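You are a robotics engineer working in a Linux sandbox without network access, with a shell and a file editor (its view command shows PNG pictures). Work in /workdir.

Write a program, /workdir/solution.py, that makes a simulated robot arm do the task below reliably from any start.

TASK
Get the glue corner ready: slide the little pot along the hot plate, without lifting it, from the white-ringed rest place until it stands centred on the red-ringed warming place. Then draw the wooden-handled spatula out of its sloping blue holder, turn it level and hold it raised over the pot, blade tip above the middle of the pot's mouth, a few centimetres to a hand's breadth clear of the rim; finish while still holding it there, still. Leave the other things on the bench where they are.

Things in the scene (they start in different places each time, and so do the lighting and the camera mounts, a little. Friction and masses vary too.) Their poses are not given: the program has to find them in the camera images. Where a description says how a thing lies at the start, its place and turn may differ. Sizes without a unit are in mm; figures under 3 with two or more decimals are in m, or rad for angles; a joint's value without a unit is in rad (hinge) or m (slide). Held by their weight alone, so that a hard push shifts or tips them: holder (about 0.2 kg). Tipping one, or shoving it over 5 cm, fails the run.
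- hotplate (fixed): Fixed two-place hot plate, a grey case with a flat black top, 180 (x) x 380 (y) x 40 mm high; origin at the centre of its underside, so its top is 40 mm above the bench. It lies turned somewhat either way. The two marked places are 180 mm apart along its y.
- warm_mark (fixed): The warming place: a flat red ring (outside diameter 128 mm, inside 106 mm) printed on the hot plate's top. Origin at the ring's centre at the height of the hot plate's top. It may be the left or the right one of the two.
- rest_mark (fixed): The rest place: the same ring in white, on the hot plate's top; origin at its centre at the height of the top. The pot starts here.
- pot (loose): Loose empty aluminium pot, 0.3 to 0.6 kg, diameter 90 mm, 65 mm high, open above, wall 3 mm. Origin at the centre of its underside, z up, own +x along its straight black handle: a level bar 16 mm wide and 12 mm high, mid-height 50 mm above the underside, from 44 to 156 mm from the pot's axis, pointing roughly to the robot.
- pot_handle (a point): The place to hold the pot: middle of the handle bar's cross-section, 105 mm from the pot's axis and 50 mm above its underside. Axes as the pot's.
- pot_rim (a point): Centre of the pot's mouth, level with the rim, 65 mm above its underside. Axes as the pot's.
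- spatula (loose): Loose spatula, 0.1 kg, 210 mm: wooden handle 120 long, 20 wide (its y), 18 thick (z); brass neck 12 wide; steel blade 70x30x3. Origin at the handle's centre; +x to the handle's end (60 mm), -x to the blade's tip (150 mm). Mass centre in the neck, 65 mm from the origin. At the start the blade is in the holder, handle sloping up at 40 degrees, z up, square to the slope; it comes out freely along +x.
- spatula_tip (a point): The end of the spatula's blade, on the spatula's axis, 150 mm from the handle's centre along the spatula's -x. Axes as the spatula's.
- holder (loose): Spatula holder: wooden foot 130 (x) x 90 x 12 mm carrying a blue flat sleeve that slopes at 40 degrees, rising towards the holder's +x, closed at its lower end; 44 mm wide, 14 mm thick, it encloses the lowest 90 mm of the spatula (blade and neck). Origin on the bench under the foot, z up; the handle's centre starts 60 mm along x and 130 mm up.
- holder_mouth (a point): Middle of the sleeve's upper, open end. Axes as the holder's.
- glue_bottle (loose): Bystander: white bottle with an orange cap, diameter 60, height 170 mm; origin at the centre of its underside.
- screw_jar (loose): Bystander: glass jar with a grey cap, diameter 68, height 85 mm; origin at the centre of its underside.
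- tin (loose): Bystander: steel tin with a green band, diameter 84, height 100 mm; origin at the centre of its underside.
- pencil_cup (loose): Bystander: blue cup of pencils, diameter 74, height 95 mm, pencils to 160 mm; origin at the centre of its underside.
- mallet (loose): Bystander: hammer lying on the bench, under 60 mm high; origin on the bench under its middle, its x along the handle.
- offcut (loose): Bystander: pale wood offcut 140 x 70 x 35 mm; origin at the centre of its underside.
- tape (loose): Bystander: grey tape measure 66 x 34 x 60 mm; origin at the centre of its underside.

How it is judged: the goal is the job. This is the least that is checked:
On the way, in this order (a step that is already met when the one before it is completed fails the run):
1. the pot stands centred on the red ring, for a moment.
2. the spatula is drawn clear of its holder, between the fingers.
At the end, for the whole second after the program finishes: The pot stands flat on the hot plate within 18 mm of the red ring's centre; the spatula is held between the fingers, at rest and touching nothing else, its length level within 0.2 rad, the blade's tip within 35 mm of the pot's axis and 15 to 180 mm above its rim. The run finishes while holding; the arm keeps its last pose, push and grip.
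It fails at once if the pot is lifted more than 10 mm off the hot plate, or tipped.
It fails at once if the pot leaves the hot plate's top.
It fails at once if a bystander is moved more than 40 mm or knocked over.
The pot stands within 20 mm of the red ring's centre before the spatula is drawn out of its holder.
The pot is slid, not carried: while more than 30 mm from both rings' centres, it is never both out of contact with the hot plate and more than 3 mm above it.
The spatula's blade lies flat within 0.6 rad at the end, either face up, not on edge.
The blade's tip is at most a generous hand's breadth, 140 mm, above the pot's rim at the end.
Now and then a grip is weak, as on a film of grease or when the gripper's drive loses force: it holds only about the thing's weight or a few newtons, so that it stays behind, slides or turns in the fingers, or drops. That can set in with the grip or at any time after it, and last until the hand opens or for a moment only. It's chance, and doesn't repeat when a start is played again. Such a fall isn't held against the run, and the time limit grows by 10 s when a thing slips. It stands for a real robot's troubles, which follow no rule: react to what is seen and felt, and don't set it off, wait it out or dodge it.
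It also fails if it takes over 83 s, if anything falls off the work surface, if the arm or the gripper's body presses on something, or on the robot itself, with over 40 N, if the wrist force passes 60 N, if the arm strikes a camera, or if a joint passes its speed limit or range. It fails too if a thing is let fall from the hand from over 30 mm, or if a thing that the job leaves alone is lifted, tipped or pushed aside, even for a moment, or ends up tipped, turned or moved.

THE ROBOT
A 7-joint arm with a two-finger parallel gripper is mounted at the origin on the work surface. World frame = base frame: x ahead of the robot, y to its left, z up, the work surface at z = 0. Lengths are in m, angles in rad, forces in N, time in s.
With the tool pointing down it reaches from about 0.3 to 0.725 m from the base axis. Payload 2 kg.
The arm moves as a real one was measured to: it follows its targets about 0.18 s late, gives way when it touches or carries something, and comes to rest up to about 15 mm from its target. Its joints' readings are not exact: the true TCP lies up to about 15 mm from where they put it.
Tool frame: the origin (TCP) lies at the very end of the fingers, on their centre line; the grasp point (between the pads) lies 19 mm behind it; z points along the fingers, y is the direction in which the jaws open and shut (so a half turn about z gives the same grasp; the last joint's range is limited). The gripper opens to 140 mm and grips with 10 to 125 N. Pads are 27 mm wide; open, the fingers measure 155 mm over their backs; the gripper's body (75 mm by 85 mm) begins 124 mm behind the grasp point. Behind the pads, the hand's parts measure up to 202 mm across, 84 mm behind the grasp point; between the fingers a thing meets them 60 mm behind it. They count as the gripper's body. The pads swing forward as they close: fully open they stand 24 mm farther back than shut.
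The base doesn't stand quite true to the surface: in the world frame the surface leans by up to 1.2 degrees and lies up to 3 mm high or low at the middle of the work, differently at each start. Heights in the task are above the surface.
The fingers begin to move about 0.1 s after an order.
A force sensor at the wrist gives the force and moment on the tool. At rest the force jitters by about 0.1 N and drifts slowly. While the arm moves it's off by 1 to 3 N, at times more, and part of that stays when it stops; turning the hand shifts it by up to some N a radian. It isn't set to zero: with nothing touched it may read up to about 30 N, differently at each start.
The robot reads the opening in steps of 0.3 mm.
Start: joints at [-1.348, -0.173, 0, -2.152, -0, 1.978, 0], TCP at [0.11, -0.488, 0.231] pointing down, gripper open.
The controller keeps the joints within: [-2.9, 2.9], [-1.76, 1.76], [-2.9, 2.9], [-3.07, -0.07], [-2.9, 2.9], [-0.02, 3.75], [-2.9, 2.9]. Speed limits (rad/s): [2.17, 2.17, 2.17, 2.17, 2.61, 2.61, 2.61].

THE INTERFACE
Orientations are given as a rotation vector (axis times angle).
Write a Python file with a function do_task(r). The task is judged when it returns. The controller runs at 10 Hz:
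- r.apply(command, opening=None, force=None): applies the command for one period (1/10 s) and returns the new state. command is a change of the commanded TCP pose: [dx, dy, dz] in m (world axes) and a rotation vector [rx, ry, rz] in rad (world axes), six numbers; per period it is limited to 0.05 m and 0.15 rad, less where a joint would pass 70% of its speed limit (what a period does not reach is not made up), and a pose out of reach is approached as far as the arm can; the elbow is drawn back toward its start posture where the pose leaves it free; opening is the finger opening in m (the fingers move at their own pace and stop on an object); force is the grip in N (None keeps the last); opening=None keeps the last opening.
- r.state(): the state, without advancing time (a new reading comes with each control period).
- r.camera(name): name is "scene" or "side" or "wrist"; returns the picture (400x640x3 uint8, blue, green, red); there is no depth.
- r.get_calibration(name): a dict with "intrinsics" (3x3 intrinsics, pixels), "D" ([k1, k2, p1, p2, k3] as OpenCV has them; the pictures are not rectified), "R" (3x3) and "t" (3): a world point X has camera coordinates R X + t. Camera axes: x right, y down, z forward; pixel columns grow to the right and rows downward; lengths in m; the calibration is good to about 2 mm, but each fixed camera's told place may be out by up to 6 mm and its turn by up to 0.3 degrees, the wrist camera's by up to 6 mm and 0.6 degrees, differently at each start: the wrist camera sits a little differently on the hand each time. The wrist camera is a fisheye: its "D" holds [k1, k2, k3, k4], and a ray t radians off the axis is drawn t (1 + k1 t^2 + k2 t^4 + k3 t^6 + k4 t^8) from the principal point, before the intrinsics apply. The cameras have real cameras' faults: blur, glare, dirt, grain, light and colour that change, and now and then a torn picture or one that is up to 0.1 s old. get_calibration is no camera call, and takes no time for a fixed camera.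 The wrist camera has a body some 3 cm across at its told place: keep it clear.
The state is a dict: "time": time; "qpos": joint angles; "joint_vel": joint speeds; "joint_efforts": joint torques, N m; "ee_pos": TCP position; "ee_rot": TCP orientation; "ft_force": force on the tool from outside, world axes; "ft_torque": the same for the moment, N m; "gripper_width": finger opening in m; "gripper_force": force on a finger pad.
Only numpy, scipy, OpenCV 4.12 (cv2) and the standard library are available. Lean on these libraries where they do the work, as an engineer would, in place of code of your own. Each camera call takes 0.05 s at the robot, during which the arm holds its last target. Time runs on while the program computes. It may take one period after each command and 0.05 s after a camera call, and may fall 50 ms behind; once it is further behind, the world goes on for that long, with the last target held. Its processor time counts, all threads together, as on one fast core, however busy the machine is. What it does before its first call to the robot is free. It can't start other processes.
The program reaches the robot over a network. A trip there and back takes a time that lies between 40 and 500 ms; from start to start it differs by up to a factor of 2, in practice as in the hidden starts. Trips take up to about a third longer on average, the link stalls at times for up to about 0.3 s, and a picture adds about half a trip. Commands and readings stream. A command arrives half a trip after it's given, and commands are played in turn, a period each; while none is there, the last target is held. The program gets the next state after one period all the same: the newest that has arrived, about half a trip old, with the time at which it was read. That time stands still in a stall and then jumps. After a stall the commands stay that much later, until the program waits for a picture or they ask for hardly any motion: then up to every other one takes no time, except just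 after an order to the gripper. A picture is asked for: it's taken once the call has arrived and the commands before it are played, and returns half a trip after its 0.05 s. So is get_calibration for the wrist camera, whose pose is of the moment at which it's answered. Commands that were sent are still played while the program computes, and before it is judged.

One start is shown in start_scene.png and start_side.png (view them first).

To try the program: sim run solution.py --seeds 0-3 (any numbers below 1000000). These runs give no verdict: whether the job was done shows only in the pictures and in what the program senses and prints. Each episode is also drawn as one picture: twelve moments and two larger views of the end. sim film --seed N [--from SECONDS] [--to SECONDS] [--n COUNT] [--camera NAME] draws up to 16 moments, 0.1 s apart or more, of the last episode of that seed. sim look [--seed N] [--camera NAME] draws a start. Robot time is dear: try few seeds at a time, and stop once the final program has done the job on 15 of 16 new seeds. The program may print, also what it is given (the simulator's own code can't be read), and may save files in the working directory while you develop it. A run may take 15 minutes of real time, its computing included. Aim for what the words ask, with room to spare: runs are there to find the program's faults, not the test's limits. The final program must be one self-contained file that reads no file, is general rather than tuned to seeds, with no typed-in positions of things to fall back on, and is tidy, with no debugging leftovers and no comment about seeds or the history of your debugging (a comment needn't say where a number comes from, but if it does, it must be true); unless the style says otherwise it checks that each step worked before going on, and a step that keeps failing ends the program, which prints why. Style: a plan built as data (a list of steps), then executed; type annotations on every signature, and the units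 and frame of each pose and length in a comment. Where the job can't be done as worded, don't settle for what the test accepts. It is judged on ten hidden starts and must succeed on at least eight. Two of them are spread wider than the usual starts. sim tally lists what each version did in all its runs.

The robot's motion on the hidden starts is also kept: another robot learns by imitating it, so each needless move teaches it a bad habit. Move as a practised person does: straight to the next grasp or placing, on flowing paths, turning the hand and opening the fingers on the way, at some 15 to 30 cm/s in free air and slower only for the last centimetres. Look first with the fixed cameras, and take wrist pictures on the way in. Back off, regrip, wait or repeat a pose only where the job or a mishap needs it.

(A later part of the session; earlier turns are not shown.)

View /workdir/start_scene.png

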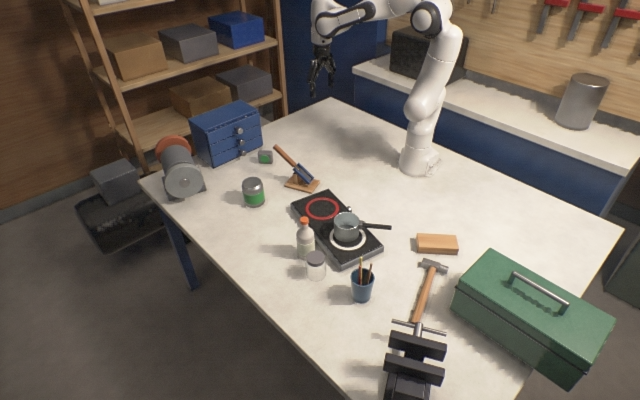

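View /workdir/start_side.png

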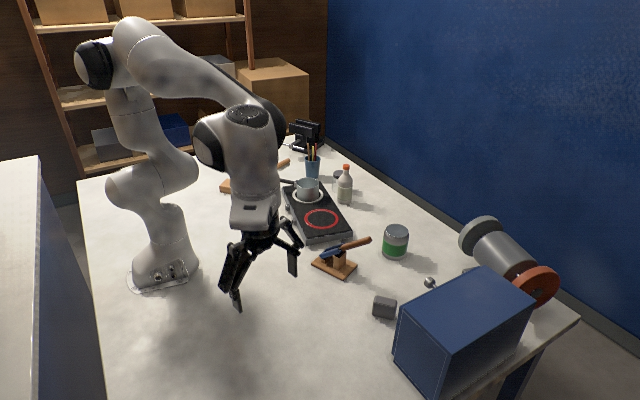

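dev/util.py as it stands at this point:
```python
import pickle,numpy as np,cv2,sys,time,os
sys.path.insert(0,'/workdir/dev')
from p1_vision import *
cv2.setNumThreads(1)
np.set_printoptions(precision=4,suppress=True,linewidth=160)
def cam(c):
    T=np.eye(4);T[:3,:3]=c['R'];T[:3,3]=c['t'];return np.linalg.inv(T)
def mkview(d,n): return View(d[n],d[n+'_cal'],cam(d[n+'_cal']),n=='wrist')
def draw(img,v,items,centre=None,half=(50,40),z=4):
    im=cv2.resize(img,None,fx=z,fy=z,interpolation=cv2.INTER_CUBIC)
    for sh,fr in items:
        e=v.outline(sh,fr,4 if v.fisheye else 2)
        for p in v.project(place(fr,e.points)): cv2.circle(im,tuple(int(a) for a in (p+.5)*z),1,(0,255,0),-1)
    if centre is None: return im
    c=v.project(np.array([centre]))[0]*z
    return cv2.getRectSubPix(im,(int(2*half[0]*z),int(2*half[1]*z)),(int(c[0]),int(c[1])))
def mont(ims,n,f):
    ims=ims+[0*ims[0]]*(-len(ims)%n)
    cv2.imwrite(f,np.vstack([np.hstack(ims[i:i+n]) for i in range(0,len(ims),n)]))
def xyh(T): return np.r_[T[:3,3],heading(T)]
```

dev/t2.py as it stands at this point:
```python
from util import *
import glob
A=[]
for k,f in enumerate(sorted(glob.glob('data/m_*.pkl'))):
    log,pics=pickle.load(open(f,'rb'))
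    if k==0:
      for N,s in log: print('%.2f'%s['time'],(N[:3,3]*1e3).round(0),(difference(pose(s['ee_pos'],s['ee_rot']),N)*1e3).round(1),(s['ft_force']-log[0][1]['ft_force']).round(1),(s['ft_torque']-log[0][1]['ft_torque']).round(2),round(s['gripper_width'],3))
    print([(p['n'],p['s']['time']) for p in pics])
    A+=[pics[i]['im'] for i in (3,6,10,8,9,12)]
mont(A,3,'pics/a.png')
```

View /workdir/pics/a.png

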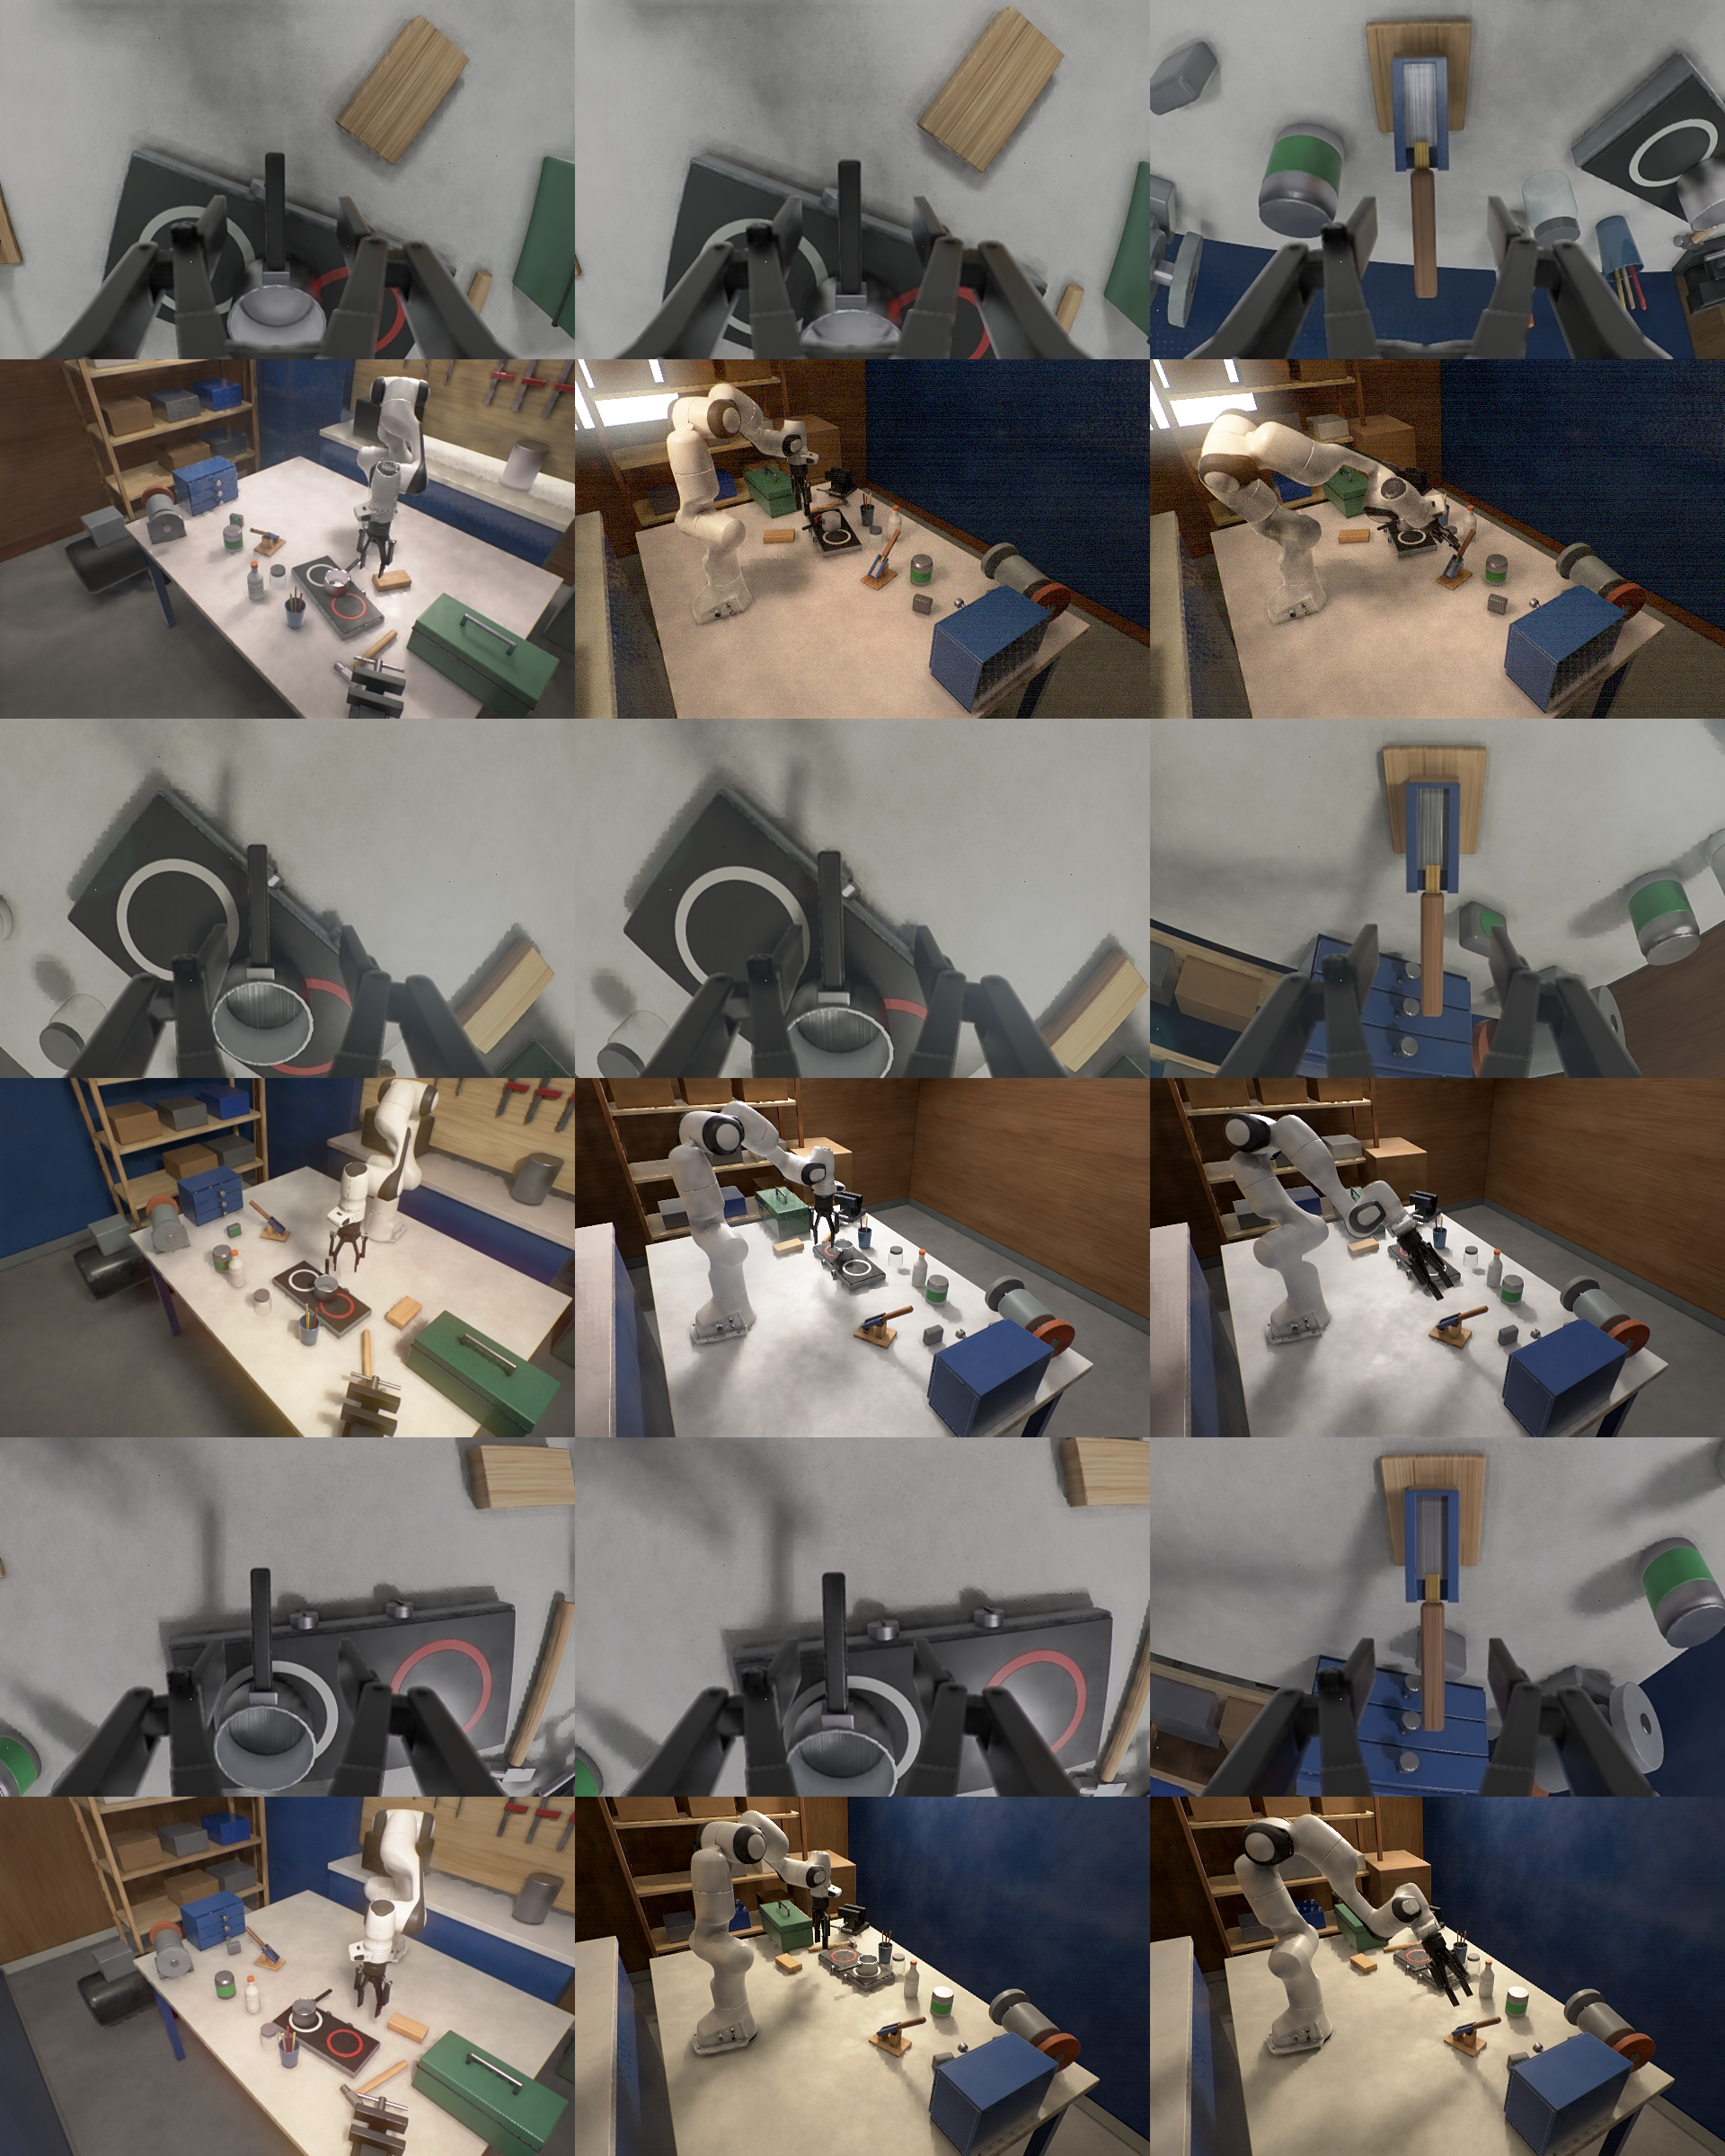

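```bash
cd /workdir; cat > dev/t3.py <<'E'
from util import *
import glob
A=[]
for k,f in enumerate(sorted(glob.glob('data/m_*.pkl'))):
    log,pics=pickle.load(open(f,'rb'))
    V=[View(p['im'],p['cal'],p['cam'],p['n']=='wrist') for p in pics]
    H=[pose(p['s2']['ee_pos'],p['s2']['ee_rot']) for p in pics]
    for i in (3,7,10,13,14): print(i,pics[i]['s']['qpos'],H[i][:3,3])
    pl=find_plate(V[0]);po=find_pot(V[0],pl.frame);h=find_holder(V[:2])
    T=H[2];w=V[2]
    f=w.fit(OPEN_PADS,w.search(OPEN_PADS,T,grid(span(.01,.002),span(.01,.002),T),NO_TURN,3.),(.006,.006,.006,0,0,0),10)
    mount=np.linalg.inv(f.frame)@w.camera;print('mount',mount[:3,3])
    print('fixed',xyh(po.frame),xyh(pl.frame),xyh(h.frame))
    for i,sh,fr in((3,POT,po.frame),(6,POT,po.frame),(10,LOADED_HOLDER,h.frame),(13,LOADED_HOLDER,h.frame),(14,LOADED_HOLDER,h.frame)):
        w=V[i];w.camera=H[i]@mount;t=time.process_time()
        g=w.fit(sh,w.search(sh,fr,grid(span(.036,.003),span(.036,.003)),span(.15,.05),3.),(.02,.02,.015,.01,.01,.1),8)
        print(i,xyh(g.frame),g.frame[:2,2],g.support,time.process_time()-t)
        it=[(sh,g.frame)]
        if sh is POT:
            q=shifted(pl.frame,g.frame[:3,3]-fr[:3,3]);q=w.fit(PLATE,q,(.01,.01,.01,.015,.015,.05),10);print('   plate',xyh(q.frame),q.frame[:2,2],q.support);it.append((PLATE,q.frame))
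        if i in(3,10):A.append(draw(pics[i]['im'],w,it,z=2)[:,160:1120])
mont(A,2,'pics/a.png')
E
OPENBLAS_NUM_THREADS=1 python3 dev/t3.py
```

View /workdir/pics/a.png

```text
3 [ 0.1155 -0.2199  0.2991 -2.3638  0.0929  2.1461  0.2258] [0.4236 0.1963 0.1651]
7 [ 0.4471  0.0119  0.1071 -2.2405  0.0175  2.2647  0.4122] [0.4476 0.2817 0.1205]
10 [ 0.4814 -0.5241 -1.0745 -2.6857  0.2733  2.85   -1.1621] [ 0.5096 -0.1977  0.1671]
13 [ 0.6328 -0.4489 -1.1685 -2.6556  0.4843  2.9053 -1.3243] [ 0.5252 -0.1938  0.1449]
14 [ 0.484  -0.2037 -0.8515 -2.3903  0.6926  2.7209 -1.2524] [ 0.6143 -0.1679  0.2231]
mount [-0.0786 -0.0034 -0.2261]
fixed [ 0.5294  0.207   0.04   -3.0199] [ 0.5556  0.2939  0.04   -1.8415] [ 0.5266 -0.1994 -0.      0.2926]
3 [ 0.5525  0.2071  0.0388 -3.012 ] [-0.0004  0.0029] [0.4395 0.5016] 0.023643750000000185
   plate [ 0.576   0.2927  0.0422 -1.816 ] [-0.0058 -0.0196] [0.2542 0.3698 0.3111 0.3306 0.2536]
6 [ 0.5524  0.2086  0.039  -3.008 ] [-0.002   0.0025] [0.3969 0.5406] 0.0227436889999999
   plate [ 0.5747  0.2956  0.041  -1.8266] [-0.0004 -0.003 ] [0.2513 0.3349 0.0902 0.1023 0.3209]
10 [ 0.5478 -0.1982 -0.001   0.2816] [-0.0112  0.0246] [0.8587 0.5652 0.8437] 0.03252796200000008
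13 [ 0.5453 -0.2013 -0.0024  0.2807] [-0.0115  0.0276] [0.8527 0.5582 0.8275] 0.031076302
14 [ 0.5407 -0.205   0.0011  0.3042] [0.0045 0.002 ] [0.453  0.6336 0.6552] 0.033762963000000035
3 [-0.0543 -0.2215  0.2275 -2.3693  0.0758  2.1474 -0.6352] [0.457  0.0879 0.1655]
7 [ 0.2139 -0.1306  0.0966 -2.4017  0.034   2.2698 -0.4731] [0.451  0.1491 0.1214]
10 [-1.0528 -0.5564  0.4785 -2.9421 -0.5046  3.0613  0.9314] [ 0.3963 -0.3077  0.1698]
13 [-1.3287 -0.4744  0.7134 -2.8997 -0.5675  3.1787  0.9987] [ 0.406  -0.3251  0.1472]
14 [-1.1684 -0.307   0.469  -2.6037 -0.5237  2.9785  0.8397] [ 0.4586 -0.4004  0.2257]
mount [-0.0839 -0.0026 -0.2237]
fixed [ 0.5342  0.1564  0.04   -2.3894] [ 0.5353  0.2202  0.04   -1.5644] [ 0.4123 -0.3239 -0.     -1.0027]
3 [ 0.5447  0.145   0.0412 -2.222 ] [-0.0069 -0.0017] [0.7117 0.1873] 0.02165748799999978
   plate [ 0.5437  0.209   0.0494 -1.5472] [ 0.0478 -0.018 ] [0.1754 0.1975 0.5523 0.4963 0.2282]
6 [ 0.5445  0.1467  0.0397 -2.2899] [-0.0038 -0.0041] [0.5534 0.2332] 0.026700439999999936
   plate [ 0.5452  0.21    0.0446 -1.5587] [0.0506 0.0026] [0.1296 0.144  0.5113 0.3766 0.2801]
10 [ 0.4177 -0.3448 -0.0065 -1.0025] [-0.0052 -0.0011] [0.8884 0.6672 0.9241] 0.03200983199999996
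13 [ 0.417  -0.3442 -0.0064 -1.0015] [-0.0071  0.0011] [0.8845 0.6425 0.9299] 0.03453210300000009
14 [ 0.4111 -0.3466 -0.005  -1.0089] [ 0.0045 -0.0067] [0.7493 0.383  0.6971] 0.03584149400000003
3 [-0.0964 -0.0481  0.2557 -2.1845  0.0338  2.1306  0.0809] [0.5138 0.0889 0.1643]
7 [ 0.3627  0.0783  0.1465 -2.154  -0.0002  2.2381  0.45  ] [0.48   0.2704 0.1209]
10 [-0.4817 -0.2637  0.0366 -2.6157 -1.079   2.6273  1.6483] [ 0.4533 -0.3125  0.1707]
13 [-0.5379 -0.1708  0.0489 -2.5759 -1.1764  2.6742  1.7241] [ 0.4598 -0.33    0.1479]
14 [-0.5987 -0.114   0.0035 -2.3569 -0.9477  2.6726  1.3925] [ 0.4974 -0.4154  0.2256]
mount [-0.0795 -0.0037 -0.2202]
fixed [ 0.6198  0.0906  0.04   -3.0917] [ 0.5899  0.2765  0.04   -1.4177] [ 0.4673 -0.3315 -0.     -1.2024]
3 [ 0.6244  0.0794  0.0384 -3.0785] [-0.0016  0.0085] [0.5859 0.4869] 0.023350359000000154
   plate [ 0.5944  0.2661  0.0407 -1.4105] [0.02   0.0269] [0.4016 0.4247 0.4367 0.4433 0.2784]
6 [ 0.6253  0.081   0.0343 -3.0737] [0.0038 0.0075] [0.5401 0.5072] 0.023235599000000384
   plate [ 0.5937  0.2676  0.0399 -1.4085] [0.0141 0.0232] [0.3639 0.3559 0.4134 0.4499 0.2614]
10 [ 0.4663 -0.3489 -0.0074 -1.1821] [-0.0046 -0.0021] [0.9161 0.5849 0.8855] 0.03267146300000068
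13 [ 0.4654 -0.3482 -0.0078 -1.1819] [-0.0053  0.0007] [0.9183 0.5404 0.8672] 0.03539880399999973
14 [ 0.4606 -0.351  -0.0074 -1.1935] [ 0.0059 -0.0066] [0.6887 0.1871 0.6811] 0.03881996500000007
```

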